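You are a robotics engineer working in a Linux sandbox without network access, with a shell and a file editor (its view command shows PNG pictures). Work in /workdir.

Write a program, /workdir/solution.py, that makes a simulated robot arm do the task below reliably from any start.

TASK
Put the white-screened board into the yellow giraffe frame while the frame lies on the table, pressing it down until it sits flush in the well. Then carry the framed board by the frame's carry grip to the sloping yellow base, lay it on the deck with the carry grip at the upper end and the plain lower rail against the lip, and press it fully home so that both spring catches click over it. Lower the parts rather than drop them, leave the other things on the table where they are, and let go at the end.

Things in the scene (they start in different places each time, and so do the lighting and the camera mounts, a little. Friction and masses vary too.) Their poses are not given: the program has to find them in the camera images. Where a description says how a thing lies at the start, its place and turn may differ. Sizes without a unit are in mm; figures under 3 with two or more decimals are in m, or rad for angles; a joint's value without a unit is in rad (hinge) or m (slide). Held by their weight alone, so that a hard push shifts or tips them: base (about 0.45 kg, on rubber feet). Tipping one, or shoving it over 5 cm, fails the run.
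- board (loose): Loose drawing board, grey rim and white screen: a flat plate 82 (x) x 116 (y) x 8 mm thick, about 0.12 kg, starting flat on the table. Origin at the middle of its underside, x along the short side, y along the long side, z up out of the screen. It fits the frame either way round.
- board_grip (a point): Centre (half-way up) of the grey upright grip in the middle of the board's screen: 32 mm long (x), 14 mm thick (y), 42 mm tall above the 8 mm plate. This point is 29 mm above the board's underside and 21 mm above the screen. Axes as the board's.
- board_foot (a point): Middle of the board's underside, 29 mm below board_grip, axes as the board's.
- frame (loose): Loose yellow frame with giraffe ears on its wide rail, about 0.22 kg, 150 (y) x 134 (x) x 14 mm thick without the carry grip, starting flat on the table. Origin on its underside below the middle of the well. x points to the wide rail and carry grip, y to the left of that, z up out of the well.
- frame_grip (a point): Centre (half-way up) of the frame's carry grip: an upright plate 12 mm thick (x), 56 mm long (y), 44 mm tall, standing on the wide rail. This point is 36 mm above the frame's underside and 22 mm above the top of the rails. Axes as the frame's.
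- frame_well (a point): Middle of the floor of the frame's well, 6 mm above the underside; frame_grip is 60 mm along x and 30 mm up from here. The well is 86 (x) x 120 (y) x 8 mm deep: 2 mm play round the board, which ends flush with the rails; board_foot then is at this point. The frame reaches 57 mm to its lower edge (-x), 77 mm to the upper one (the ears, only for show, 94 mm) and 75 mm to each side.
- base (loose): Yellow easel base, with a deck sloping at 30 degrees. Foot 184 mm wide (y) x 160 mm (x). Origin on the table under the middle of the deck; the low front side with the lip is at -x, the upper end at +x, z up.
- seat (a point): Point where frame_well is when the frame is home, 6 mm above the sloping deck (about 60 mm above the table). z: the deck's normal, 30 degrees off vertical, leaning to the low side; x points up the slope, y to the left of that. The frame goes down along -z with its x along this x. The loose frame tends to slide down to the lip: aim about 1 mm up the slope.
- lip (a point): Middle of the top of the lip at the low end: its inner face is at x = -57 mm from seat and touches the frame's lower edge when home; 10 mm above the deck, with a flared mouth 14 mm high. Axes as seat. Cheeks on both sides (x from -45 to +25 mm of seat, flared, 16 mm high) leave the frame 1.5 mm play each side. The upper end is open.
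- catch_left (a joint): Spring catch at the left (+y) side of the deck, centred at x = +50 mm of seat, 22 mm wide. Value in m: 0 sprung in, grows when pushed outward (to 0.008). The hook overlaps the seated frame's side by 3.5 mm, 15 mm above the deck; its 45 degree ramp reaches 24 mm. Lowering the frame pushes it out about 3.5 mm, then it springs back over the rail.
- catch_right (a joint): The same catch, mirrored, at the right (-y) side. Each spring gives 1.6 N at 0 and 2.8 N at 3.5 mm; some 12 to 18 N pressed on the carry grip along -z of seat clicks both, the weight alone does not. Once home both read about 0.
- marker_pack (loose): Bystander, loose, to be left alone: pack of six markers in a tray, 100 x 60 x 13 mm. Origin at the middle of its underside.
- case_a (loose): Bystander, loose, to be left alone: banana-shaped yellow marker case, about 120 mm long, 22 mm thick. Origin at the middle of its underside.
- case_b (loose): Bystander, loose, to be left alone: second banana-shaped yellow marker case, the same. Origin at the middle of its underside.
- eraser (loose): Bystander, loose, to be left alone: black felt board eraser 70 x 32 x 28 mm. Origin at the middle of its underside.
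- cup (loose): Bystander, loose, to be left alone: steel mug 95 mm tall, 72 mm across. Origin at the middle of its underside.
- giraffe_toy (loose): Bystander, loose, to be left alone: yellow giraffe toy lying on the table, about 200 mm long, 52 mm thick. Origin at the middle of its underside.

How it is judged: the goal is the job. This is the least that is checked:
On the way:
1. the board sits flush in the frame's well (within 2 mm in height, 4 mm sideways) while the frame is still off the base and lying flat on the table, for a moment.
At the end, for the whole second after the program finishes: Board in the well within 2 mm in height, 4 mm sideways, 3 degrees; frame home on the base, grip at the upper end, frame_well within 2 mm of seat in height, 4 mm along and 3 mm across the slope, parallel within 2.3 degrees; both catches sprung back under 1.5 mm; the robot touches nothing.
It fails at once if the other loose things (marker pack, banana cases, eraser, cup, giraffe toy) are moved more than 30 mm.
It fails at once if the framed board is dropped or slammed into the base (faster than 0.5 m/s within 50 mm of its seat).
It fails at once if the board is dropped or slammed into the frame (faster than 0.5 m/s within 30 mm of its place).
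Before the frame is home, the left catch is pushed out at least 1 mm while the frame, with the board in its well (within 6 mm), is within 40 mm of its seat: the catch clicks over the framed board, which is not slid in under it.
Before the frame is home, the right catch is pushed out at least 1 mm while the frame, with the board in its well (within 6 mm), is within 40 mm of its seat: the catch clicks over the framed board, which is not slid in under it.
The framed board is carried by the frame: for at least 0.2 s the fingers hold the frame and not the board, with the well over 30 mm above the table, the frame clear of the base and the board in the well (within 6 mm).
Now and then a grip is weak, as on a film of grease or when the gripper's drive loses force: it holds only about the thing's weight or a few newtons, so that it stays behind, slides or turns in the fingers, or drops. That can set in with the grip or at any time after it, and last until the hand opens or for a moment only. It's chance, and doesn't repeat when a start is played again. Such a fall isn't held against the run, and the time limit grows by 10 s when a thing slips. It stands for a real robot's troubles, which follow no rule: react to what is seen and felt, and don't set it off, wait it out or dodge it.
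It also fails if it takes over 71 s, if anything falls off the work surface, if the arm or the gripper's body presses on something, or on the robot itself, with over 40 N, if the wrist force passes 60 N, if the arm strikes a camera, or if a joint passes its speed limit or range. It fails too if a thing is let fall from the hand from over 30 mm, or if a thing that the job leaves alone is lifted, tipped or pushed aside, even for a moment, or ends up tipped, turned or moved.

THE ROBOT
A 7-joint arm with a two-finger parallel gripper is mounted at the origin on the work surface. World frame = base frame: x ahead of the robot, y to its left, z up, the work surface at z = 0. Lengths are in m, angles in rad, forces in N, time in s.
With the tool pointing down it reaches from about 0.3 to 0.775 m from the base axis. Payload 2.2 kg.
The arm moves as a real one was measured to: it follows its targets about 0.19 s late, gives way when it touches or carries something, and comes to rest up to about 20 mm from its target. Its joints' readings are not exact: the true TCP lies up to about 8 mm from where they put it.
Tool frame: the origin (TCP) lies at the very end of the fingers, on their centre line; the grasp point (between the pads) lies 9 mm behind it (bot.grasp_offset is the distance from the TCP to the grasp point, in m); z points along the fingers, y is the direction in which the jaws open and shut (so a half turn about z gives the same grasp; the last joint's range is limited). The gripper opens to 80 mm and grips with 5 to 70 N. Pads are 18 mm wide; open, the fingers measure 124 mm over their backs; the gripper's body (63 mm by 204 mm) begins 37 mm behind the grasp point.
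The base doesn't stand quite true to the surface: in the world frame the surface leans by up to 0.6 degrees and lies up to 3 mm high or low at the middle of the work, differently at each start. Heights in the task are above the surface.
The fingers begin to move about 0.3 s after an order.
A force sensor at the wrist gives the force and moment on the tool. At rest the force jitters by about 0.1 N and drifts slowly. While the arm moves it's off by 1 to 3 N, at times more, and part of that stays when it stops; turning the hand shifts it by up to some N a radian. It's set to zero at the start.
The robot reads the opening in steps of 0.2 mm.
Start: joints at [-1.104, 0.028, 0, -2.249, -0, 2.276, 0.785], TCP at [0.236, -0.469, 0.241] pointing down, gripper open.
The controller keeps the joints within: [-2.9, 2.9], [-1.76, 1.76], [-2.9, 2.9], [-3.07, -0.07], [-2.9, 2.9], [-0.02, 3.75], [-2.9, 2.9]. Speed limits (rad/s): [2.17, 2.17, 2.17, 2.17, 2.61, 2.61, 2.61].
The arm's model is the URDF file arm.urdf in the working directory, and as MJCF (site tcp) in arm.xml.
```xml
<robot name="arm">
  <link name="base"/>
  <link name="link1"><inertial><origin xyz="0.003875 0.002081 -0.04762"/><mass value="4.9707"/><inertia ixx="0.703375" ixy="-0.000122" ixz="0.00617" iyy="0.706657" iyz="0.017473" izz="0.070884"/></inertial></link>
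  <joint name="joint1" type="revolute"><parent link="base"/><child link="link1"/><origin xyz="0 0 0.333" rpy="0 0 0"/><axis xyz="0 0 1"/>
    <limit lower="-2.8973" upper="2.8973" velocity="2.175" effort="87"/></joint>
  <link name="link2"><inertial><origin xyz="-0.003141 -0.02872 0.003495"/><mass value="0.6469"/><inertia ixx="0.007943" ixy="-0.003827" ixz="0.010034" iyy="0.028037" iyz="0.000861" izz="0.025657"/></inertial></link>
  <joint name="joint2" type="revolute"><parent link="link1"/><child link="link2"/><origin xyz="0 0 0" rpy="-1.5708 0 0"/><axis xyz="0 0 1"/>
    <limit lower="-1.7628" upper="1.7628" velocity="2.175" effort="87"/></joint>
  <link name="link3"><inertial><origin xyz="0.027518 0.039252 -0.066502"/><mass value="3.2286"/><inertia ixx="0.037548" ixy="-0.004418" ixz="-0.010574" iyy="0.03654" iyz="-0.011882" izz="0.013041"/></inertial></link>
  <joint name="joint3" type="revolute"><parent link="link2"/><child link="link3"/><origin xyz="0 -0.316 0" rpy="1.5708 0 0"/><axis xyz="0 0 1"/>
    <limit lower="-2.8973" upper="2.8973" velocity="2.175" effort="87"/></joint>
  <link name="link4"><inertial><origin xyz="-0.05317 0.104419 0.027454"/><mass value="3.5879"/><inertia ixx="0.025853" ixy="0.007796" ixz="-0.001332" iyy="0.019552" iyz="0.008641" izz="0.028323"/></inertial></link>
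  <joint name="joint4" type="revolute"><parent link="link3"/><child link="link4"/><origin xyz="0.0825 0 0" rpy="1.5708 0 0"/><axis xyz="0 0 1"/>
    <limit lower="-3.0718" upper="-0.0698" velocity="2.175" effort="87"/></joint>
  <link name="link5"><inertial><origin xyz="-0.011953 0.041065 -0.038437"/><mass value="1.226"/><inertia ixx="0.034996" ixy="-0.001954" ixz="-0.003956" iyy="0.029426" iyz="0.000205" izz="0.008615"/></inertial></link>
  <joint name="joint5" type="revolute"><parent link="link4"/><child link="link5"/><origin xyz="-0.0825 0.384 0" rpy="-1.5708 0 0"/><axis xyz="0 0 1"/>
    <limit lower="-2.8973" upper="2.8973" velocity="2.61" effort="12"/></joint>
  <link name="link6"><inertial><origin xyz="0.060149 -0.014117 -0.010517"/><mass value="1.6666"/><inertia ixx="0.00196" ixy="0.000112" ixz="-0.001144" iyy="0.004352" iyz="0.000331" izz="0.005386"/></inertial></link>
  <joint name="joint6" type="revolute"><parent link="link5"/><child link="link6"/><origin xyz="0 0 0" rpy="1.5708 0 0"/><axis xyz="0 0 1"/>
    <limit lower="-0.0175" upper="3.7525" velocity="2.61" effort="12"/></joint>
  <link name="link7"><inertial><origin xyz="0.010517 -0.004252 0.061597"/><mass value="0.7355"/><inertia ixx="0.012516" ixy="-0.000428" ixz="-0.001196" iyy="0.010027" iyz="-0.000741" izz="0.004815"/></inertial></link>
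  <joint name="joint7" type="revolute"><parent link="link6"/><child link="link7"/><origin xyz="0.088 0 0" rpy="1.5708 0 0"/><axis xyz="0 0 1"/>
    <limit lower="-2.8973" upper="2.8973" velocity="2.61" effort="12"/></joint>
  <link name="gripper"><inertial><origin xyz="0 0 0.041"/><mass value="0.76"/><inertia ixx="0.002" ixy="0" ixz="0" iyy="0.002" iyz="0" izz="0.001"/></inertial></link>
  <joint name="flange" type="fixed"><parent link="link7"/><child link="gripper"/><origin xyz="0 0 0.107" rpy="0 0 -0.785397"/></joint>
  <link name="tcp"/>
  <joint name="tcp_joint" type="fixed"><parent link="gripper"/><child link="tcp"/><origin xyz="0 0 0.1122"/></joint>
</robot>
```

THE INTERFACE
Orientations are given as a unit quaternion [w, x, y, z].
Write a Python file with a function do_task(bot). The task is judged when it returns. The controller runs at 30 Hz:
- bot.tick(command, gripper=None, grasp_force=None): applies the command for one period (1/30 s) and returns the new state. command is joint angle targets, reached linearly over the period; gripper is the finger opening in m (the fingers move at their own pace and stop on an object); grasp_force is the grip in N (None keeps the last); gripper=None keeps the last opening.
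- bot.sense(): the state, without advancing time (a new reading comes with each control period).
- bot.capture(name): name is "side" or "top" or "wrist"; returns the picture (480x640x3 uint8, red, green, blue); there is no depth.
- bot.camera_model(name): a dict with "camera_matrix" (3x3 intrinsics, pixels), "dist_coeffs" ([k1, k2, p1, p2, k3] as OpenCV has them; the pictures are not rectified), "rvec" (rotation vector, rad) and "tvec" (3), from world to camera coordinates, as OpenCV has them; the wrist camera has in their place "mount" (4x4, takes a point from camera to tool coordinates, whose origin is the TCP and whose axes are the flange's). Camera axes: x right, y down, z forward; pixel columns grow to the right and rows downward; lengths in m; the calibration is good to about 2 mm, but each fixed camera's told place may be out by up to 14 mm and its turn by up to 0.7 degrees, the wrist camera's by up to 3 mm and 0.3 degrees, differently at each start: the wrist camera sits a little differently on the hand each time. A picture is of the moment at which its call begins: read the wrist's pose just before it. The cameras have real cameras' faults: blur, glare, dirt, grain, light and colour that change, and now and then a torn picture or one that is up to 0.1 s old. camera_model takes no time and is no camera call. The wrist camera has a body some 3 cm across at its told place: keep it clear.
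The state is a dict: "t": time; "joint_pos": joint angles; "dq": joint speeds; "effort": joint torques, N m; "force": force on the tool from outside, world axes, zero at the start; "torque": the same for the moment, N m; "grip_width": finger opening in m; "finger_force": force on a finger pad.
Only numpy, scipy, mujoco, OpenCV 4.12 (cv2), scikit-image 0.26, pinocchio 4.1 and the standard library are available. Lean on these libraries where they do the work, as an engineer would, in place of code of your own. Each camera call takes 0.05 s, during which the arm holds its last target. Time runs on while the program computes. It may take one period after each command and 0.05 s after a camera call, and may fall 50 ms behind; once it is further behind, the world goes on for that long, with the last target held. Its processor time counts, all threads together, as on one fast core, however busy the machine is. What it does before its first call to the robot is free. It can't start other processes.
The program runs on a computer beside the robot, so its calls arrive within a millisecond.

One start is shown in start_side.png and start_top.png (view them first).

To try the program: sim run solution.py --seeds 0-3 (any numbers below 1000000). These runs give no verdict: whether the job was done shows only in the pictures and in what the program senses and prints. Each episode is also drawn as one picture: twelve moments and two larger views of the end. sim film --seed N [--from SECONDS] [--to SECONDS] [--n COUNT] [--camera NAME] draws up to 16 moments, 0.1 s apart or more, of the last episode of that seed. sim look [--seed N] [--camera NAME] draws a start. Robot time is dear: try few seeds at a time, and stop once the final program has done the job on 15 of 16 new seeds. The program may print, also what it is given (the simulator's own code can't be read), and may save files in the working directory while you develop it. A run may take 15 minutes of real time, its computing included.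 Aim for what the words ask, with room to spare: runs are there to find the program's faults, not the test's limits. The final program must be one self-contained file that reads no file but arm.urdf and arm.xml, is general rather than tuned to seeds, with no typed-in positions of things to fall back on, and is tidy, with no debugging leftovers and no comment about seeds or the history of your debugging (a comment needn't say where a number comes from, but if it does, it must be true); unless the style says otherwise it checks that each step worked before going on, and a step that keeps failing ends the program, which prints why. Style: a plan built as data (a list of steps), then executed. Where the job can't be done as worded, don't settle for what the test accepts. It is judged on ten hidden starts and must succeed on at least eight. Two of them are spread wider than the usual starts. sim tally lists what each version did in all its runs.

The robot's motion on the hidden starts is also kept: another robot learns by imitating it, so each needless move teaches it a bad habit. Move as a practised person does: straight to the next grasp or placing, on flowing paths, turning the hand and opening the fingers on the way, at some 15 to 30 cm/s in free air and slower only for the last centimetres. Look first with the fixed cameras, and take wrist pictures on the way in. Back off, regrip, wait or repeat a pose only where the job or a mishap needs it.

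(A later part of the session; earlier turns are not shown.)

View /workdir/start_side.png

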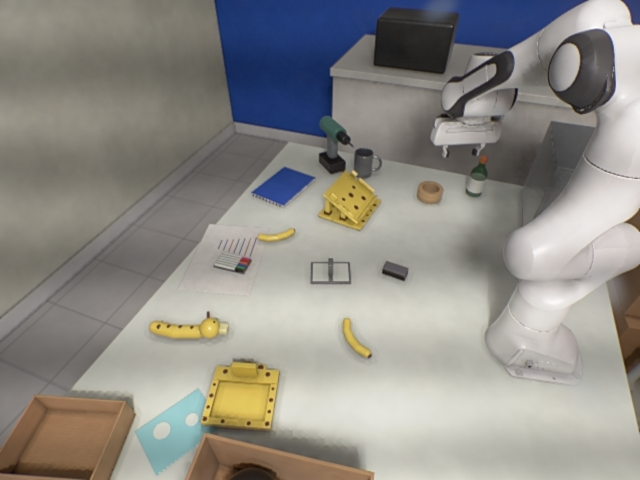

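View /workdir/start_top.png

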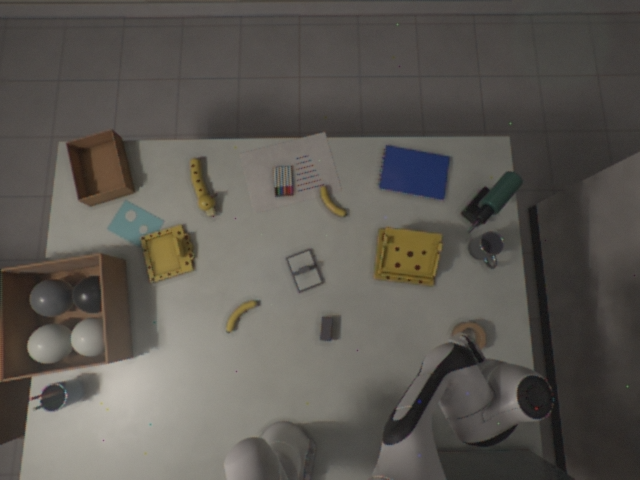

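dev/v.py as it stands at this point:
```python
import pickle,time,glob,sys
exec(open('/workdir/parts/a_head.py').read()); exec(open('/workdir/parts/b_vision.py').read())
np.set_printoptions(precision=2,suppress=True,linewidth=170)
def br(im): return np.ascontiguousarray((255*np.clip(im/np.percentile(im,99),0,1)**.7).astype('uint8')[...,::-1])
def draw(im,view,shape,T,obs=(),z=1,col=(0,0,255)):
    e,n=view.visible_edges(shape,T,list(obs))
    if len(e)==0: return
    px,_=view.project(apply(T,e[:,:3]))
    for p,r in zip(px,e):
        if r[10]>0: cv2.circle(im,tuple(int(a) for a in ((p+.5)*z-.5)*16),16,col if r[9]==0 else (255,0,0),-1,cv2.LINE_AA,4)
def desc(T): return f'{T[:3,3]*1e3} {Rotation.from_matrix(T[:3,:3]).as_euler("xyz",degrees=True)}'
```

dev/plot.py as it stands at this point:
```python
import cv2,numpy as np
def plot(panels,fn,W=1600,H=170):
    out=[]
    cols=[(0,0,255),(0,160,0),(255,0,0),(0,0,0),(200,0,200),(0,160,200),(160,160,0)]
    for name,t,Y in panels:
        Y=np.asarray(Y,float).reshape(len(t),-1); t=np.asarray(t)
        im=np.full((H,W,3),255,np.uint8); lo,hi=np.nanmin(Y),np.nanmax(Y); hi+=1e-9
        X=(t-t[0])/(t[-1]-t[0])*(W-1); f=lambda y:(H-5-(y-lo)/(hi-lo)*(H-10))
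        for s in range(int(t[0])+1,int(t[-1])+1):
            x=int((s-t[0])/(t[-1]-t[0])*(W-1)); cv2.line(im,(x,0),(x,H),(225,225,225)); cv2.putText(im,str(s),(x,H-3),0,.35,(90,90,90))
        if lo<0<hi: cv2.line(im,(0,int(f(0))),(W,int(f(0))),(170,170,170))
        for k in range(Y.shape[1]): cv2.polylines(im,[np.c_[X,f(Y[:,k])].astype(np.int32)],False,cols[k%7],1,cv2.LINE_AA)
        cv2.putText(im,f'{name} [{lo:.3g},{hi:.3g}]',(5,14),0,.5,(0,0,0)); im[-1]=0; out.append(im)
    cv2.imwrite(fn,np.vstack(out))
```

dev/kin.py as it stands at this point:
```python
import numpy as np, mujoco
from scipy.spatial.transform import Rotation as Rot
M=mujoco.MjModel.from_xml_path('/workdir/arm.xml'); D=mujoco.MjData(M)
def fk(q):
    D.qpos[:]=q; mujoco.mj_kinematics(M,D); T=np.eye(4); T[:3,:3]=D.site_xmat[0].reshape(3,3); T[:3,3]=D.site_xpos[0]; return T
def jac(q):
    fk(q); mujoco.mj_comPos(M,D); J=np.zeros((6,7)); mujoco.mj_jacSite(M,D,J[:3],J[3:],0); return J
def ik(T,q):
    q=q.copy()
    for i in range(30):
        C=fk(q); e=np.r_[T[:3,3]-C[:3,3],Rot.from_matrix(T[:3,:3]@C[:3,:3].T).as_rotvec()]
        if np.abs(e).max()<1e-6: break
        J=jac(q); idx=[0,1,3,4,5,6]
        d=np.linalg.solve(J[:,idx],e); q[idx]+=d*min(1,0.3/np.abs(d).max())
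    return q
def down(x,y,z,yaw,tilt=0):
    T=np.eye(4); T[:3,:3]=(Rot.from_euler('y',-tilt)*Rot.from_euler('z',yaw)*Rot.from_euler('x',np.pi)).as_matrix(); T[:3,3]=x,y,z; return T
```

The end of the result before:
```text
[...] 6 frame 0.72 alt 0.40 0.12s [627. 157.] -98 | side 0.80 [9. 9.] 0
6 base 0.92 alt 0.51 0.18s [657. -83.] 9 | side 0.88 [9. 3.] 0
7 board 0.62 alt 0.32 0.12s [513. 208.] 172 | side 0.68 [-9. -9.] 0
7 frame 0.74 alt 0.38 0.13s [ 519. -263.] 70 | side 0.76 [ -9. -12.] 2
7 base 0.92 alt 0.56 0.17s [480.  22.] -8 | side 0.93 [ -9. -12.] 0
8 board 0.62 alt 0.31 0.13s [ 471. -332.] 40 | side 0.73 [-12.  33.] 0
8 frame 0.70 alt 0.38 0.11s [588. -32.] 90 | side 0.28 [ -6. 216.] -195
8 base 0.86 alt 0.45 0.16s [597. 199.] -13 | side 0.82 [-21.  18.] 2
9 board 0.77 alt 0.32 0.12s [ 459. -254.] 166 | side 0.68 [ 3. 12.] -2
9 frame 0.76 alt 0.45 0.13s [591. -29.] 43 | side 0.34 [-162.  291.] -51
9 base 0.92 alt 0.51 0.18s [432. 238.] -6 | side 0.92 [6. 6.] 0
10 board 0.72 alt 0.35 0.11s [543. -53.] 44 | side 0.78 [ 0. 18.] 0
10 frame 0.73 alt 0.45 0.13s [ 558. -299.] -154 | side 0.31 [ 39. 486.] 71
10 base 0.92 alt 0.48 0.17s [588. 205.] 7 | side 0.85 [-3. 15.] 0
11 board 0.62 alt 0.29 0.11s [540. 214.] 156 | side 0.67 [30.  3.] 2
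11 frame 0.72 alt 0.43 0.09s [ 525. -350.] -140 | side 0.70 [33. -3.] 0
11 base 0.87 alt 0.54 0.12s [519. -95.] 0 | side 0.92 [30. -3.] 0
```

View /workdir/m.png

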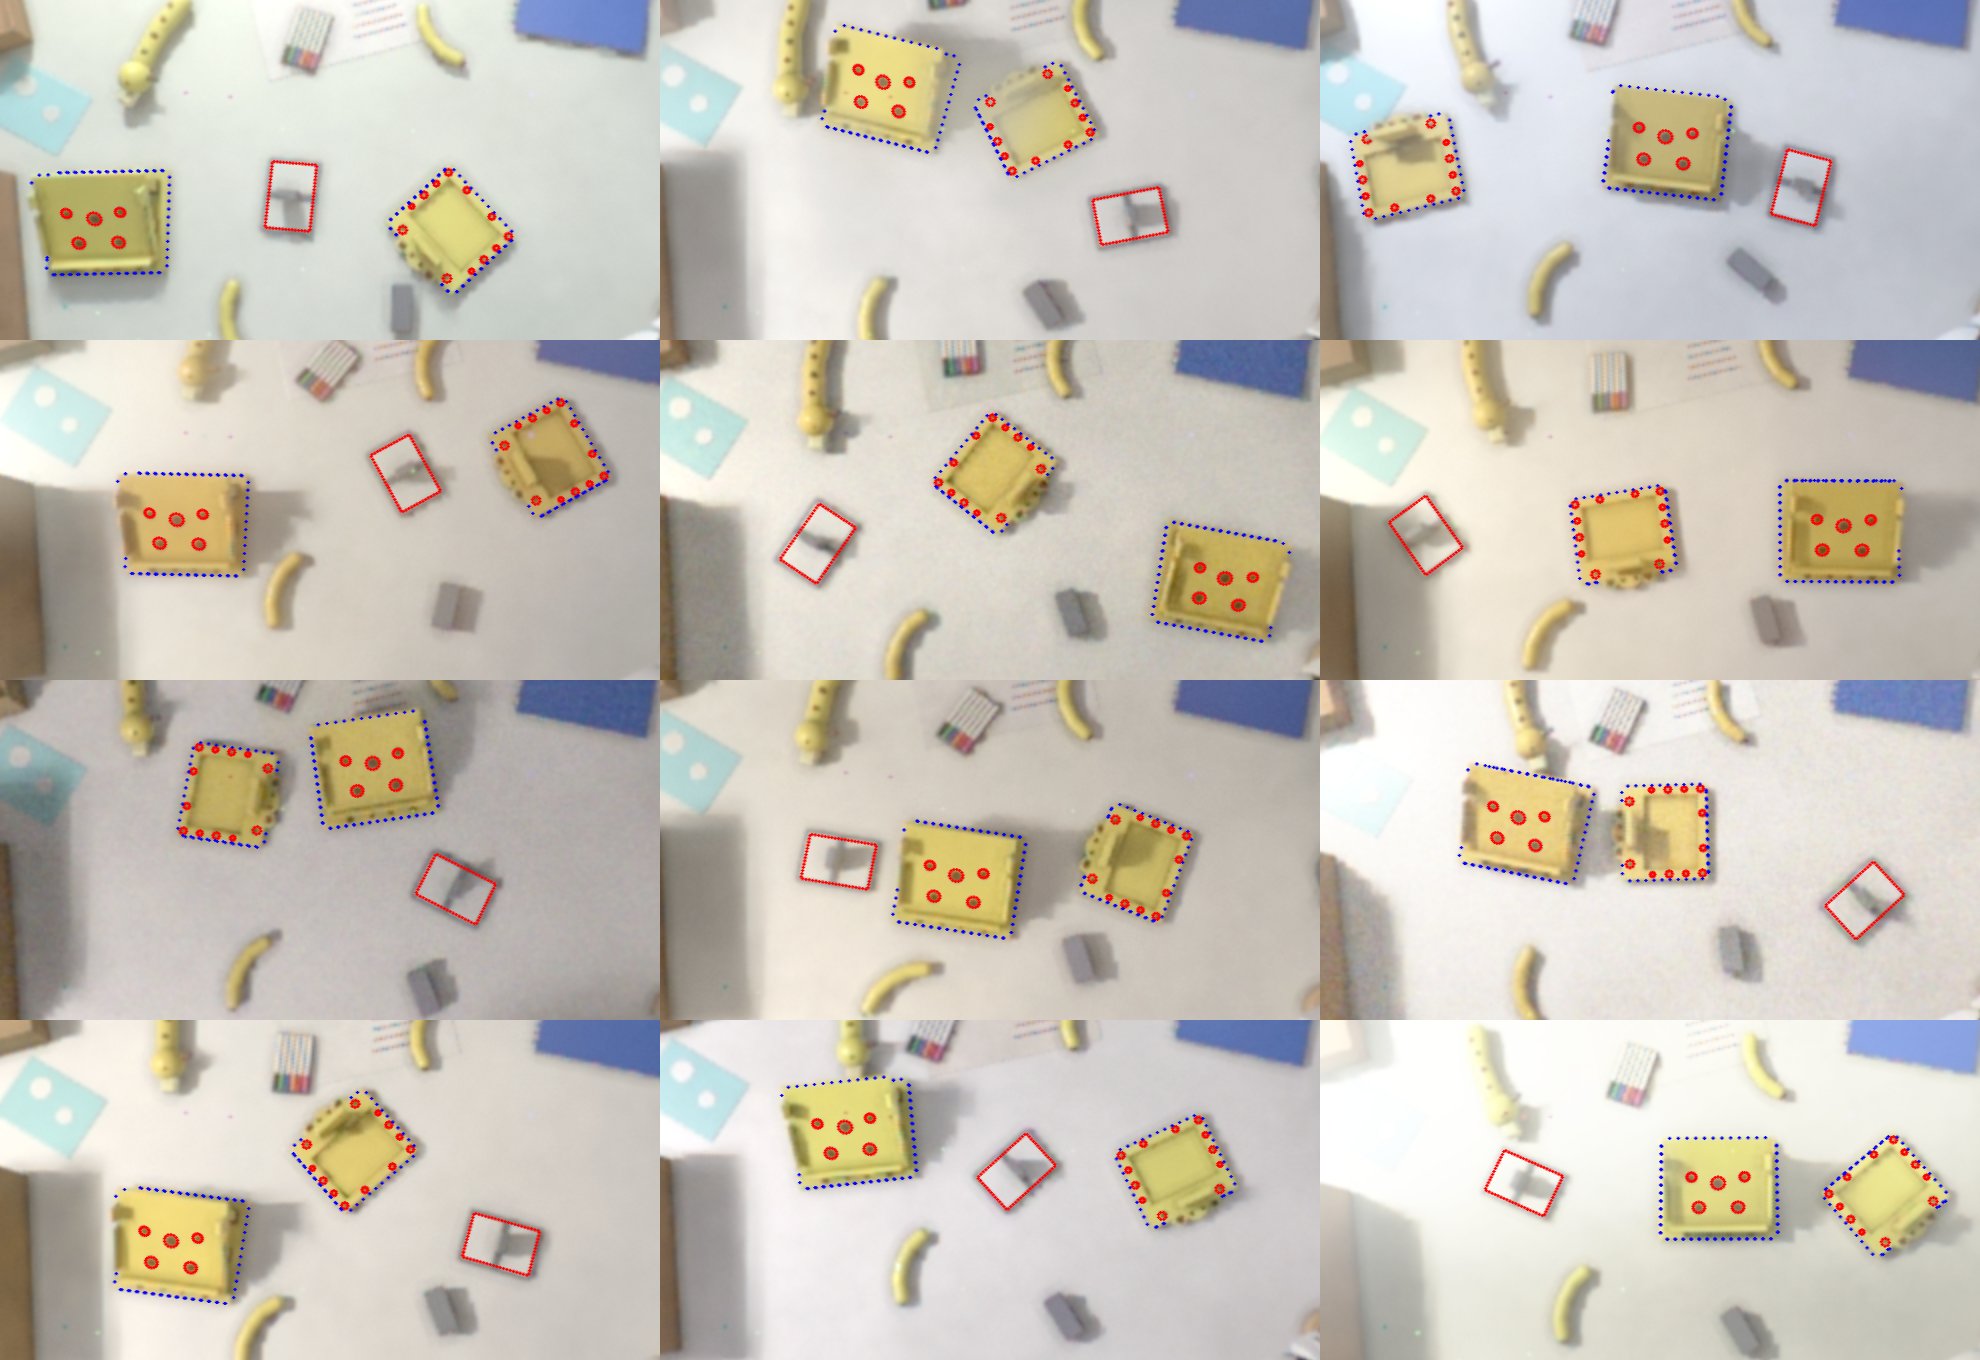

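```bash
cd /workdir; cat > dev/t_fine.py <<'E'
from v import *
import kin
from scipy.optimize import least_squares
log,pics,m=pickle.load(open('data/survey.pk','rb'))
G={BOARD:pose((.495,.076,0),(0,0,84*DEG)),FRAME:pose((.444,-.179,0),(0,0,132*DEG)),BASE:pose((.45,.361,0))}
ims=[];S=[]
for i,(name,s,img) in enumerate(pics):
    H=kin.fk(s['joint_pos']); t0=time.process_time(); v=View(img,m,H@m['mount']); im=br(img); t1=time.process_time()
    obs=[b.moved(H) for b in hand_boxes(s['grip_width'])]
    for sh in G:
        t1=time.process_time()
        sc,T=v.search(sh,G[sh],.036,np.array([-3,0,3])*DEG,obs); t2=time.process_time()
        f=v.fit(sh,T,LYING*[1,1,2,2,2,1],obs); t3=time.process_time()
        if f and sc>.3:
            print(i,sh.name,f'{sc:.2f} q={f.quality:.2f} n={f.count}',desc(f.pose),np.sqrt(np.diag(np.linalg.pinv(f.information)))*[1e3,1e3,1e3,57,57,57],f'{t2-t1:.3f} {t3-t2:.3f}')
            draw(im,v,sh,f.pose,obs)
            if f.quality>.7: S.append((i,sh.name,s,H,f.pose,f.information,f.pull))
    ims.append(im)
pickle.dump(S,open('data/S.pk','wb'))
cv2.imwrite('m.png',np.vstack([np.hstack([ims[j] for j in k]) for k in ((0,2,3),(5,7,8),(10,12,14))]))
E
OMP_NUM_THREADS=1 python dev/t_fine.py | sort -k2,2 -s
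```

View /workdir/m.png

```text
6 base 0.59 q=0.91 n=38 [468.47 341.12   5.81] [-0.05 -0.56  1.02] [0.66 1.41 0.94 1.45 0.77 0.66] 0.003 0.002
9 base 0.91 q=0.93 n=89 [467.82 341.8    5.75] [ 0.12 -0.94  0.6 ] [0.38 0.29 0.81 0.3  0.44 0.16] 0.004 0.002
10 base 0.83 q=0.93 n=73 [466.21 346.15   5.43] [ 0.43 -0.66  0.63] [0.44 0.42 0.75 0.44 0.32 0.15] 0.005 0.002
11 base 0.75 q=0.91 n=98 [459.03 349.78   4.2 ] [1.11 0.21 1.18] [0.29 0.41 0.45 0.47 0.34 0.18] 0.004 0.002
12 base 0.74 q=0.96 n=126 [459.9  347.83   4.9 ] [ 1.13 -0.22  1.26] [0.38 0.26 0.43 0.27 0.46 0.18] 0.005 0.002
13 base 0.76 q=0.89 n=109 [460.26 350.7    5.  ] [0.98 0.26 1.18] [0.33 0.38 0.63 0.38 0.39 0.18] 0.005 0.002
14 base 0.84 q=0.96 n=81 [467.15 344.21   3.38] [ 0.12 -0.76  0.54] [0.6  0.43 0.71 0.35 0.22 0.26] 0.004 0.002
0 board 0.56 q=0.72 n=46 [512.12  48.94   1.96] [-0.6   0.25 82.78] [0.17 1.19 0.77 1.93 0.81 0.38] 0.005 0.002
2 board 0.43 q=0.95 n=19 [512.73  53.44   0.88] [-0.48 -0.07 82.97] [17022.88 55299.96 43063.65  4038.35   365.1   1268.6 ] 0.003 0.002
5 board 0.70 q=0.93 n=57 [503.22  50.47   0.32] [ 1.84 -4.35 83.6 ] [0.41 0.96 0.94 0.31 0.46 0.44] 0.004 0.002
6 board 0.71 q=0.94 n=64 [511.51  59.54   3.89] [-0.31  0.06 82.83] [0.13 0.12 0.54 0.98 0.71 0.15] 0.004 0.002
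7 board 0.70 q=0.96 n=65 [510.33  59.79   3.92] [-0.4   0.01 82.85] [0.08 0.07 0.25 0.49 0.33 0.1 ] 0.005 0.002
8 board 0.36 q=0.64 n=37 [505.18  58.99   4.92] [-0.49 -0.53 82.88] [0.95 1.42 2.69 1.88 0.69 0.34] 0.004 0.002
9 board 0.55 q=0.95 n=60 [511.69  58.56   4.31] [-0.51 -0.2  82.73] [0.25 0.9  1.17 0.49 0.64 0.4 ] 0.004 0.002
10 board 0.44 q=0.97 n=62 [510.02  62.36   2.16] [-0.37 -0.48 82.68] [0.12 0.63 0.66 0.25 0.4  0.31] 0.005 0.002
11 board 0.71 q=0.95 n=58 [505.85  66.87  -2.3 ] [ 0.49 -0.92 83.3 ] [0.29 0.97 0.94 0.29 0.36 0.32] 0.004 0.002
13 board 0.69 q=0.97 n=59 [507.43  67.85  -1.69] [ 0.33 -1.09 83.36] [0.24 0.72 0.9  0.3  0.37 0.27] 0.004 0.002
14 board 0.58 q=0.97 n=60 [510.3   60.4    2.67] [-0.61 -0.13 82.65] [0.28 0.73 0.72 0.25 0.36 0.29] 0.004 0.002
15 board 0.60 q=0.74 n=50 [507.77  61.67   3.78] [-0.56  0.18 82.85] [0.22 0.21 1.01 2.67 0.89 0.16] 0.005 0.002
0 frame 0.74 q=0.94 n=123 [ 460.7  -200.87    3.45] [  0.08   0.86 130.2 ] [0.15 0.13 0.49 0.44 0.45 0.09] 0.004 0.002
1 frame 0.61 q=0.87 n=107 [ 459.74 -199.51    4.36] [ -0.21   1.01 130.33] [0.07 0.08 0.2  0.23 0.21 0.06] 0.004 0.002
2 frame 0.67 q=0.94 n=125 [ 460.96 -198.74    4.05] [ -0.09   0.85 130.26] [0.07 0.07 0.14 0.21 0.21 0.06] 0.004 0.002
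3 frame 0.69 q=0.86 n=80 [ 459.36 -200.93    4.14] [  0.03   1.27 130.3 ] [0.1  0.21 0.34 0.33 0.22 0.1 ] 0.004 0.002
4 frame 0.60 q=0.87 n=64 [ 460.81 -202.51    3.98] [ -0.18   0.45 130.4 ] [0.16 0.18 0.24 0.43 0.24 0.15] 0.004 0.002
5 frame 0.84 q=0.93 n=99 [ 452.28 -200.7    -0.04] [  0.84  -0.28 130.21] [0.13 0.12 0.31 0.34 0.35 0.11] 0.004 0.002
6 frame 0.68 q=0.90 n=45 [ 458.77 -198.78    2.01] [  0.09   0.66 130.14] [0.44 0.89 0.71 0.38 0.24 0.26] 0.002 0.001
```

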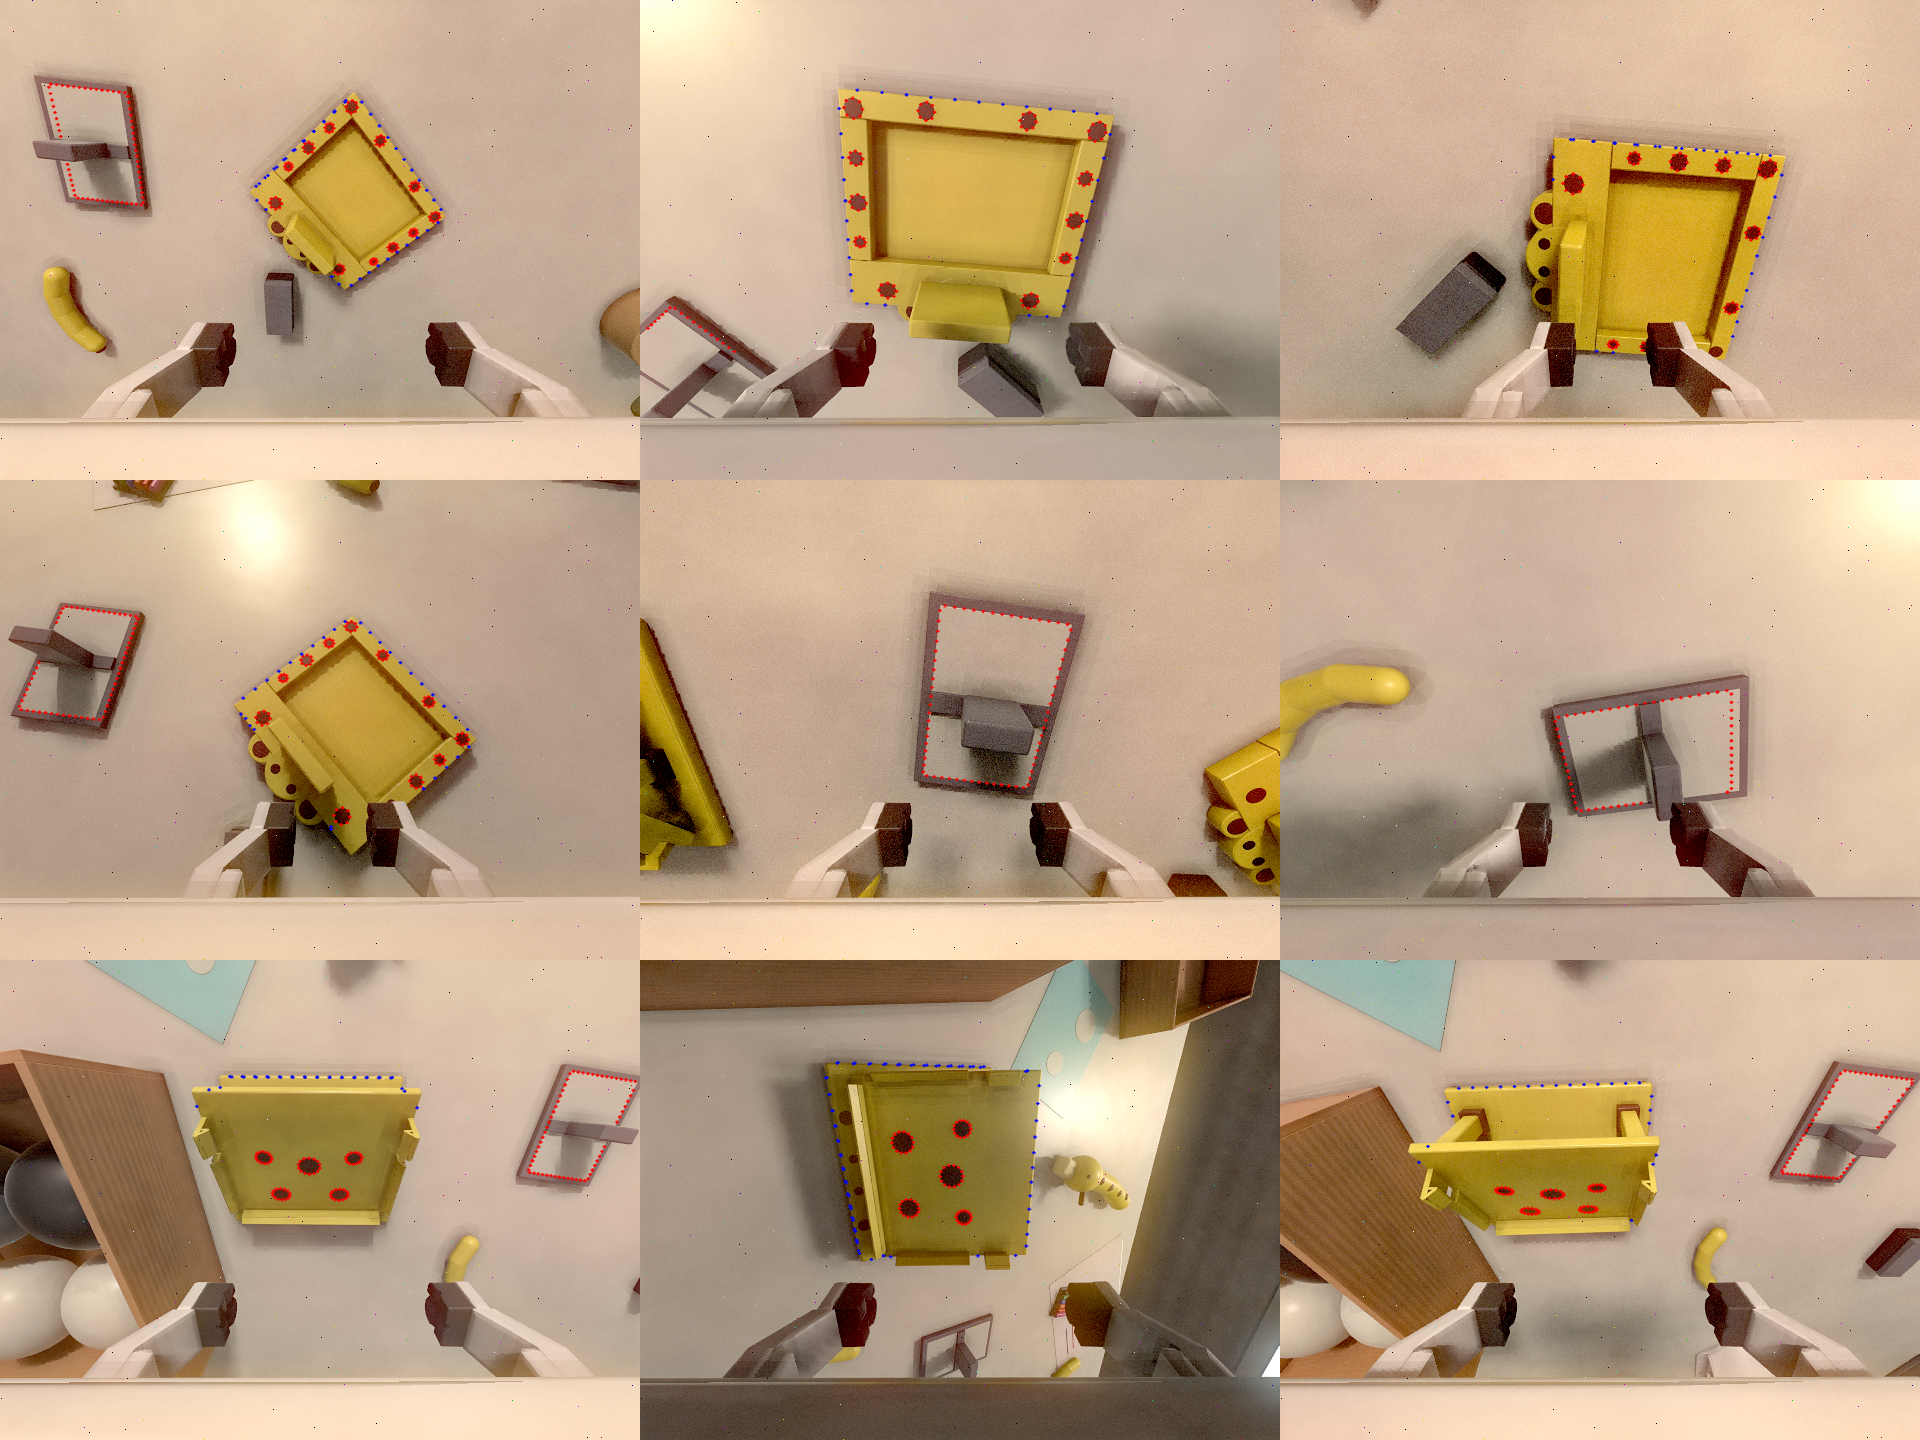

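```bash
cd /workdir; cat > dev/t_ba.py <<'E'
from v import *
import kin
from scipy.optimize import least_squares
S=[s for s in pickle.load(open('data/S.pk','rb')) if not (s[1]=='board' and s[0] in(0,2,15))]
log=pickle.load(open('data/survey.pk','rb'))[0]
tt=np.array([l[1]['t'] for l in log]);qq=np.array([l[1]['joint_pos'] for l in log])
names=['board','frame','base'];T0={s[1]:s[4] for s in S}
def play(t,w):
    b=qq[0].copy()
    for q in qq[tt<=t+1e-6]: b=np.clip(b,q-w,q+w)
    return (b-q)/w
PL={s[0]:play(s[2]['t'],.003) for s in S}
def f(x,mode,show=False):
    r=[]
    for i,n,s,H,T,I,p in S:
        q=s['joint_pos']+x[:7]*('o' in mode)+x[31:38]*PL[i]*('b' in mode)+x[38:45]*s['effort']/[20,20,20,20,3,3,3]*('f' in mode)
        Z=kin.fk(q)@pose(x[7:10],x[10:13])@inv(H)@T
        k=names.index(n);e=difference(Z,nudged(T0[n],x[13+6*k:19+6*k]))
        C=np.linalg.inv(I+np.eye(6))+np.diag([3e-4]*3+[.001]*3)**2
        r+=list(np.linalg.cholesky(np.linalg.inv(C)).T@e)
        if show: print(i,n,e*[1e3,1e3,1e3,57,57,57])
    return np.r_[r,x[:7]/.01,x[7:10]/.002,x[10:13]/.004,x[31:]/.005]
for mode in ('','o','ob','of','b','obf'):
    s=least_squares(f,np.zeros(45),args=(mode,),x_scale=1e-3);print(mode,2*s.cost,len(S)*6,s.x[:13]*1e3,s.x[31:]*1e3)
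    if mode in('o',): f(s.x,mode,True)
E
python dev/t_ba.py
```

```text
 2500.1733522465865 132 [ 0.    0.    0.    0.    0.    0.    0.    1.86  0.12 10.96 -4.21  6.1  -5.84] [0. 0. 0. 0. 0. 0. 0. 0. 0. 0. 0. 0. 0. 0.]
o 609.8233654877102 132 [  3.71 -31.64   5.55 -23.1    5.22 -15.6   -9.42   1.44   1.14   0.33  -0.92   0.79  -1.51] [0. 0. 0. 0. 0. 0. 0. 0. 0. 0. 0. 0. 0. 0.]
0 frame [-0.84 -0.28 -1.8  -0.19  0.13 -0.06]
1 frame [-0.03  0.15  0.24 -0.11 -0.18  0.02]
2 frame [-0.02  0.2   0.24 -0.07  0.06 -0.05]
3 frame [ 0.08  0.08  0.32 -0.41 -0.2  -0.02]
4 frame [0.14 0.18 0.11 0.41 0.21 0.08]
5 board [-0.9  -2.64  0.34  3.14  0.27  1.05]
5 frame [ 0.66  0.22 -1.04 -0.02 -0.05  0.08]
6 board [-0.32  0.41 -0.66 -1.41  0.2   0.02]
6 frame [-1.15 -3.79 -2.31 -0.22  0.38 -0.13]
6 base [ 0.45 -0.84  0.27 -0.37  0.13  0.35]
7 board [ 0.12  0.77  0.68 -1.33  0.12 -0.01]
9 board [-0.15 -0.35 -1.14 -1.2  -0.   -0.06]
9 base [-0.39  0.01 -0.76 -0.22 -0.21 -0.04]
10 board [ 0.33 -1.05 -1.34 -1.05  0.14 -0.1 ]
10 base [ 0.1  -0.14  0.2  -0.06  0.1   0.01]
11 board [ 0.58 -0.94 -1.34 -1.11  0.13 -0.06]
11 base [ 0.22 -0.38 -0.25 -0.01  0.17 -0.03]
12 base [ 0.12  0.05 -0.31  0.11 -0.17  0.09]
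13 board [ 0.47 -1.07 -1.95 -0.97  0.08 -0.02]
13 base [-0.2  -0.56 -0.6  -0.15  0.35 -0.05]
14 board [ 0.37 -0.05  0.71 -1.02  0.05 -0.06]
14 base [ 0.45  0.83  1.76  0.04  0.1  -0.02]
ob 522.9180172839729 132 [  4.15 -43.38  -0.06 -31.87   9.97 -13.57 -12.46   1.24   0.78   0.68  -1.31   0.1   -1.99] [-2.55 -1.99  1.36 -0.16 -0.86 -0.03 -1.08  0.    0.    0.    0.    0.    0.    0.  ]
of 550.028492794864 132 [  2.81 -62.17   2.77 -34.25   5.46 -17.42 -10.63   1.36   0.9   -0.18  -2.1    0.34  -1.7 ] [ -0.    -0.     0.     0.    -0.    -0.     0.     3.09 -10.3   -0.37   3.16  -0.13   2.48   2.91]
b 1915.7897421118482 132 [ 0.    0.    0.    0.    0.    0.    0.    1.71  0.13 12.44 -3.84  1.93 -5.68] [-1.62  0.86  0.7   0.6  -0.24  5.04 -3.78  0.    0.    0.    0.    0.    0.    0.  ]
obf 504.5996790148141 132 [  3.73 -57.4   -1.83 -35.18   9.62 -15.62 -13.11   1.2    0.68   0.2   -2.18  -0.04  -2.1 ] [-2.04 -1.54  1.35 -0.11 -0.68  0.01 -1.67  3.15 -5.99 -1.18  1.14 -0.19  2.42 -4.  ]
```

```bash
cd /workdir; cat > parts/c_arm.py <<'E'
# ---------------------------------------------------------------- arm kinematics

class Kinematics:
    LOW = np.array([-2.9, -1.76, -2.9, -3.07, -2.9, -0.02, -2.9]) + 0.06
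    HIGH = np.array([2.9, 1.76, 2.9, -0.07, 2.9, 3.75, 2.9]) - 0.06
    SPEED = np.array([2.17] * 4 + [2.61] * 3)
    POSTURE = np.array([0, 0, 1.0, 0, 0.6, 0, 0])       # the spare freedom keeps these near zero

    def __init__(self):
        here = os.path.dirname(os.path.abspath(globals().get("__file__", "solution.py")))
        path = "arm.xml" if os.path.exists("arm.xml") else os.path.join(here, "arm.xml")
        self.model = mujoco.MjModel.from_xml_path(path)
        self.data = mujoco.MjData(self.model)

    def forward(self, q):
        """The tool's pose and Jacobian."""
        self.data.qpos[:] = q
        mujoco.mj_kinematics(self.model, self.data)
        mujoco.mj_comPos(self.model, self.data)
        T, J = np.eye(4), np.zeros((6, 7))
        T[:3, :3], T[:3, 3] = self.data.site_xmat[0].reshape(3, 3), self.data.site_xpos[0]
        mujoco.mj_jacSite(self.model, self.data, J[:3], J[3:], 0)
        return T, J

    def inertia(self, q):
        self.forward(q)
        mujoco.mj_makeM(self.model, self.data)
        columns = np.zeros((7, 7))
        for column, axis in zip(columns, np.eye(7)):
            mujoco.mj_mulM(self.model, self.data, column, axis)
        return columns

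    def inverse(self, T, q, rounds=12):
        """Joint angles for the pose T, from the nearby angles q."""
        metric = np.diag(self.POSTURE + 0.15)
        for _ in range(rounds):
            now, J = self.forward(q)
            system = np.block([[metric, J.T], [J, -1e-7 * np.eye(6)]])
            step = np.linalg.solve(system, np.r_[-self.POSTURE * q, difference(T, now)])[:7]
            q = q + step * min(1, 0.4 / max(np.abs(step).max(), 1e-9))
            if np.abs(step).max() < 2e-5:
                break
        return q


# A "place" is a tool pose as six numbers: position, tilt about x and y, and an unwrapped yaw.
DOWN = rot((np.pi, 0, 0))


def place_pose(place):
    T = pose(place[:3], (place[3], place[4], 0))
    T[:3, :3] = T[:3, :3] @ rot((0, 0, place[5])) @ DOWN
    return T


def place_of(T, near_yaw):
    axis = np.cross((0, 0, -1), T[:3, 2])
    tilt = unit(axis) * np.arctan2(np.linalg.norm(axis), -T[2, 2])
    yaw = yaw_of(rot(-tilt) @ T[:3, :3])
    return np.r_[T[:3, 3], tilt[:2], near_yaw + (yaw - near_yaw + np.pi) % (2 * np.pi) - np.pi]


def ease(u, ramp=0.4):
    """Goes from 0 to 1 with raised-cosine speed ramps around a stretch at constant speed."""
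    def rise(v):
        v = np.clip(v, 0, ramp)
        return (v - np.sin(np.pi * v / ramp) * ramp / np.pi) / 2
    return (rise(u) + np.clip(u - ramp, 0, 1 - 2 * ramp) + ramp / 2 - rise(1 - u)) / (1 - ramp)


class Path:
    """A sum of overlapping smooth strokes, so that corners and corrections blend in."""

    def __init__(self, origin, strokes=()):
        self.origin, self.strokes = origin, list(strokes)

    def add(self, change, start, duration):
        self.strokes.append((change, start, duration))

    def at(self, times):
        times = np.asarray(times, float)[..., None]
        if not self.strokes:
            return self.origin + 0 * times
        changes, starts, durations = (np.array(column) for column in zip(*self.strokes))
        return self.origin + ease((times - starts) / durations) @ changes

    def forget(self, time):
        self.origin = self.origin + sum(c for c, start, span in self.strokes if start + span < time)
        self.strokes = [s for s in self.strokes if s[1] + s[2] >= time]

    @property
    def goal(self):
        return self.origin + sum(change for change, _, _ in self.strokes)

    @property
    def end(self):
        return max((start + span for _, start, span in self.strokes), default=0.0)


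# ---------------------------------------------------------------- making the soft arm follow a path

class Arm:
    """Works out the joint torques that the path needs and asks for them as target offsets.

    The servo's spring, damper, delay and friction below were fitted to a log of the arm.
    """
    JOINT_SPRING = np.diag([40, 30, 50, 25, 35, 25, 10.0])
    TOOL_SPRING = np.diag([400] * 3 + [15.0] * 3)
    JOINT_DAMPER = np.diag([4, 6, 5, 5, 3, 2, 1.0])
    TOOL_DAMPER = np.diag([37] * 3 + [2.0] * 3)
    FRICTION = np.array([0.9, 1.1, 0.75, 0.85, 0.78, 0.74, 0.54])
    SAG = np.array([-0.3, -1.4, 0.25, 0.75, 0, 0, 0])
    DELAY = 0.065
    GAIN, LEARN, CREEP, NUDGE = 0.6, 3.0, 0.01, 1.0

    def __init__(self, bot, kinematics):
        self.bot, self.kin = bot, kinematics
        self.state = bot.sense()
        self.q_path = np.array(self.state["joint_pos"])
        self.path = Path(place_of(self.kin.forward(self.q_path)[0],
                                  self.q_path[0] - self.q_path[6] + np.pi / 4))
        self.opening, self.grip_force = 0.08, 40.0
        self.bias = np.zeros(7)             # learnt torque error
        self.learning = True                # off while in contact
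        self.push = np.zeros(3)             # force wanted at the tool, on top of the motion
        self.force = np.zeros(3)            # smoothed wrist force
        self.error = np.zeros(6)            # path minus tool

    @property
    def time(self):
        return self.state["t"]

    @property
    def place(self):
        return place_of(self.kin.forward(self.state["joint_pos"])[0], self.path.at(self.time)[5])

    def sense(self):
        self.state = self.bot.sense()
        return self.state

    def halt(self):
        """Drop the rest of the path and come to a smooth stop."""
        now, soon = self.path.at((self.time, self.time + 0.1))
        self.path = Path(now - (soon - now) * 1.2)
        self.path.add((soon - now) * 2.4, self.time - 0.2, 0.4)

    def tick(self, lead=0.0):
        """One control period; `lead` aims further ahead, for a target that will be held."""
        before = self.time
        state = self.sense()
        t, q, h = state["t"], state["joint_pos"], 0.04
        self.path.forget(t - 0.1)
        ahead = t + PERIOD + self.DELAY + lead
        poses = [place_pose(p) for p in self.path.at((t, ahead - h, ahead, ahead + h))]
        angles = []
        for T in poses:
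            angles.append(self.kin.inverse(T, angles[-1] if angles else self.q_path, 4))
        self.q_path, q0, q1, q2 = angles
        speed, accel = (q2 - q0) / (2 * h), (q2 - 2 * q1 + q0) / h ** 2

        tool, J = self.kin.forward(q)
        spring = self.JOINT_SPRING + J.T @ self.TOOL_SPRING @ J
        damper = self.JOINT_DAMPER + J.T @ self.TOOL_DAMPER @ J
        self.error = difference(poses[0], tool)
        # Only a little of the error that leaves the tool in place is worth correcting.
        miss = np.linalg.pinv(J, 1e-2) @ self.error
        miss += 0.3 * (self.q_path - q - miss)
        if self.learning:
            self.bias += self.LEARN * (t - before + PERIOD) * spring @ np.clip(miss, -0.01, 0.01)
            self.bias = np.clip(self.bias, -2.5 * self.FRICTION, 2.5 * self.FRICTION)
        torque = (self.kin.inertia(q) @ accel + damper @ speed + self.SAG + self.bias
                  + self.FRICTION * np.tanh((speed + self.NUDGE * miss) / self.CREEP) * 0.85
                  + self.GAIN * spring @ miss + J[:3].T @ self.push)
        target = np.clip(q1 + np.linalg.solve(spring, torque), self.kin.LOW - 0.04, self.kin.HIGH + 0.04)
        self.state = self.bot.tick(target, gripper=self.opening, grasp_force=self.grip_force)
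        self.force += 0.4 * (self.state["force"] - self.force)


E
cat > dev/armsim.py <<'E'
import sys
from v import *
exec(open('/workdir/parts/c_arm.py').read())
from plot import plot
class Fake:
    def __init__(s,seed,q0):
        r=np.random.default_rng(seed); s.m=mujoco.MjModel.from_xml_path('/workdir/arm.xml'); s.d=mujoco.MjData(s.m)
        s.m.opt.gravity[:]=0; s.m.opt.timestep=1/600; s.m.dof_frictionloss[:]=Arm.FRICTION*r.uniform(.75,1.25,7); s.m.dof_solimp[:]=[.99,.999,.001,.5,2]; s.m.dof_solref[:]=[.005,1]
        s.sag=Arm.SAG+r.normal(0,.3,7)*[1,1,1,1,.2,.2,.1]; s.d.qpos[:]=q0; s.buf=[q0.copy()]*int(r.uniform(.055,.075)*600); s.c=q0.copy(); s.r=r;s.k=r.uniform(.9,1.1); s.J=np.zeros((6,7)); s.cm=[]
    def run(s,c,n):
        for i in range(n):
            s.buf.append(s.c+(c-s.c)*(i+1)/n); u=s.buf.pop(0); J=s.J
            mujoco.mj_step1(s.m,s.d); mujoco.mj_jacSite(s.m,s.d,J[:3],J[3:],0); e=u-s.d.qpos
            s.d.qfrc_applied[:]=s.k*(Arm.JOINT_SPRING@e+J.T@(Arm.TOOL_SPRING@(J@e)))-Arm.JOINT_DAMPER@s.d.qvel-J.T@(Arm.TOOL_DAMPER@(J@s.d.qvel))-s.sag
            mujoco.mj_step2(s.m,s.d)
        s.c=c.copy()
    def sense(s): return dict(t=s.d.time,joint_pos=s.d.qpos+s.r.normal(0,2e-5,7),force=np.zeros(3),dq=s.d.qvel.copy())
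    def tick(s,c,**k): s.run(c,20); return s.sense()
    def capture(s): s.run(s.c,30)
def trial(seed,show=False):
    r=np.random.default_rng(seed); b=Fake(seed,np.array([-1.104,.028,0,-2.249,0,2.276,.785])); a=Arm(b,Kinematics()); L=[]; fin=[]
    def until(t,rec=False):
        while a.time<t:
            cap=len(L)%6==0
            a.tick(.025*cap); L.append(np.r_[a.time,a.error,b.c-a.q_path,a.state['dq']])
            if rec: fin.append(a.error)
            if cap:
                b.capture()
                if rec and a.time<t-.5: a.path.add(r.normal(0,1,6)*[3e-4,3e-4,3e-4,.001,.001,.001],a.time+.15,.4)
    for tilt in (0,0,-.52):
        g=np.array([r.uniform(.45,.65),r.uniform(-.3,.3),.1,0,tilt,r.uniform(-1.5,1)]); d=g-a.path.goal; T=max(1.5,np.linalg.norm(d[:3])/.2,abs(d[5])/1.1)
        t=a.time; a.path.add(d,t+.1,T); n=place_pose(g)[:3,2]; a.path.add(np.r_[n*.05,0,0,0],t+T-.3,.9);a.path.add(np.r_[n*.02,0,0,0],t+T+.4,1.)
        until(t+T+.6); until(t+T+1.7,True)
        a.path.add(np.r_[-n*.07,0,0,0],a.time+.1,.7); until(a.time+.4)
    L=np.array(L);fin=np.array(fin)
    if show: plot([('pos',L[:,0],L[:,1:4]*1e3),('rot',L[:,0],L[:,4:7]/DEG),('cmd',L[:,0],np.clip(L[:,7:14],-.1,.1)),('dq',L[:,0],L[:,14:])],'m.png',H=250)
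    return np.sqrt((fin[:,:3]**2).sum(1).mean())*1e3,np.sqrt((fin[:,3:]**2).sum(1).mean())/DEG,np.abs(L[:,1:4]).max()*1e3,np.abs(np.diff(L[:,7:14],2,axis=0)).mean()*1e3
def ev(p):
    Arm.GAIN,Arm.LEARN,Arm.CREEP,Arm.NUDGE=p
    return np.mean([trial(s) for s in range(4)],0)
if __name__=='__main__':
    from multiprocessing import Pool
    ps=list(itertools.product((.3,.8),(1.5,3,5),(.01,.03),(0,.5,1.5)))
    for p,r in zip(ps,Pool(4).map(ev,ps)): print(p,r)
    trial(0,True)
E
time OMP_NUM_THREADS=1 python dev/armsim.py
```

View /workdir/m.png

```text
(0.3, 1.5, 0.01, 0) [0.85 0.16 3.8  3.87]
(0.3, 1.5, 0.01, 0.5) [0.81 0.15 3.75 3.87]
(0.3, 1.5, 0.01, 1.5) [0.76 0.14 3.68 3.88]
(0.3, 1.5, 0.03, 0) [1.13 0.24 4.14 3.58]
(0.3, 1.5, 0.03, 0.5) [1.11 0.22 4.11 3.58]
(0.3, 1.5, 0.03, 1.5) [1.07 0.21 4.05 3.58]
(0.3, 3, 0.01, 0) [0.53 0.15 3.72 3.87]
(0.3, 3, 0.01, 0.5) [0.52 0.14 3.67 3.87]
(0.3, 3, 0.01, 1.5) [0.53 0.12 3.63 3.88]
(0.3, 3, 0.03, 0) [0.72 0.18 4.05 3.59]
(0.3, 3, 0.03, 0.5) [0.71 0.17 4.05 3.59]
(0.3, 3, 0.03, 1.5) [0.7  0.16 4.03 3.59]
(0.3, 5, 0.01, 0) [0.98 0.13 4.56 3.88]
(0.3, 5, 0.01, 0.5) [0.93 0.12 4.57 3.88]
(0.3, 5, 0.01, 1.5) [0.88 0.11 4.62 3.89]
(0.3, 5, 0.03, 0) [0.96 0.15 5.32 3.59]
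(0.3, 5, 0.03, 0.5) [0.96 0.14 5.39 3.6 ]
(0.3, 5, 0.03, 1.5) [0.97 0.12 5.45 3.6 ]
(0.8, 1.5, 0.01, 0) [0.79 0.13 3.48 3.91]
(0.8, 1.5, 0.01, 0.5) [0.78 0.13 3.44 3.91]
(0.8, 1.5, 0.01, 1.5) [0.74 0.12 3.43 3.92]
(0.8, 1.5, 0.03, 0) [1.07 0.22 3.84 3.62]
(0.8, 1.5, 0.03, 0.5) [1.05 0.2  3.85 3.62]
(0.8, 1.5, 0.03, 1.5) [1.04 0.18 3.86 3.62]
(0.8, 3, 0.01, 0) [0.68 0.13 3.32 3.91]
(0.8, 3, 0.01, 0.5) [0.69 0.13 3.35 3.91]
(0.8, 3, 0.01, 1.5) [0.66 0.12 3.4  3.93]
(0.8, 3, 0.03, 0) [0.81 0.17 3.88 3.63]
(0.8, 3, 0.03, 0.5) [0.82 0.17 3.9  3.63]
(0.8, 3, 0.03, 1.5) [0.82 0.15 3.94 3.64]
(0.8, 5, 0.01, 0) [1.01 0.16 3.71 3.94]
(0.8, 5, 0.01, 0.5) [1.03 0.15 3.71 3.94]
(0.8, 5, 0.01, 1.5) [1.02 0.13 3.85 3.95]
(0.8, 5, 0.03, 0) [1.07 0.16 4.39 3.65]
(0.8, 5, 0.03, 0.5) [1.08 0.15 4.34 3.65]
(0.8, 5, 0.03, 1.5) [1.09 0.15 4.35 3.66]

real	0m23.724s
user	1m28.019s
sys	0m0.194s
```

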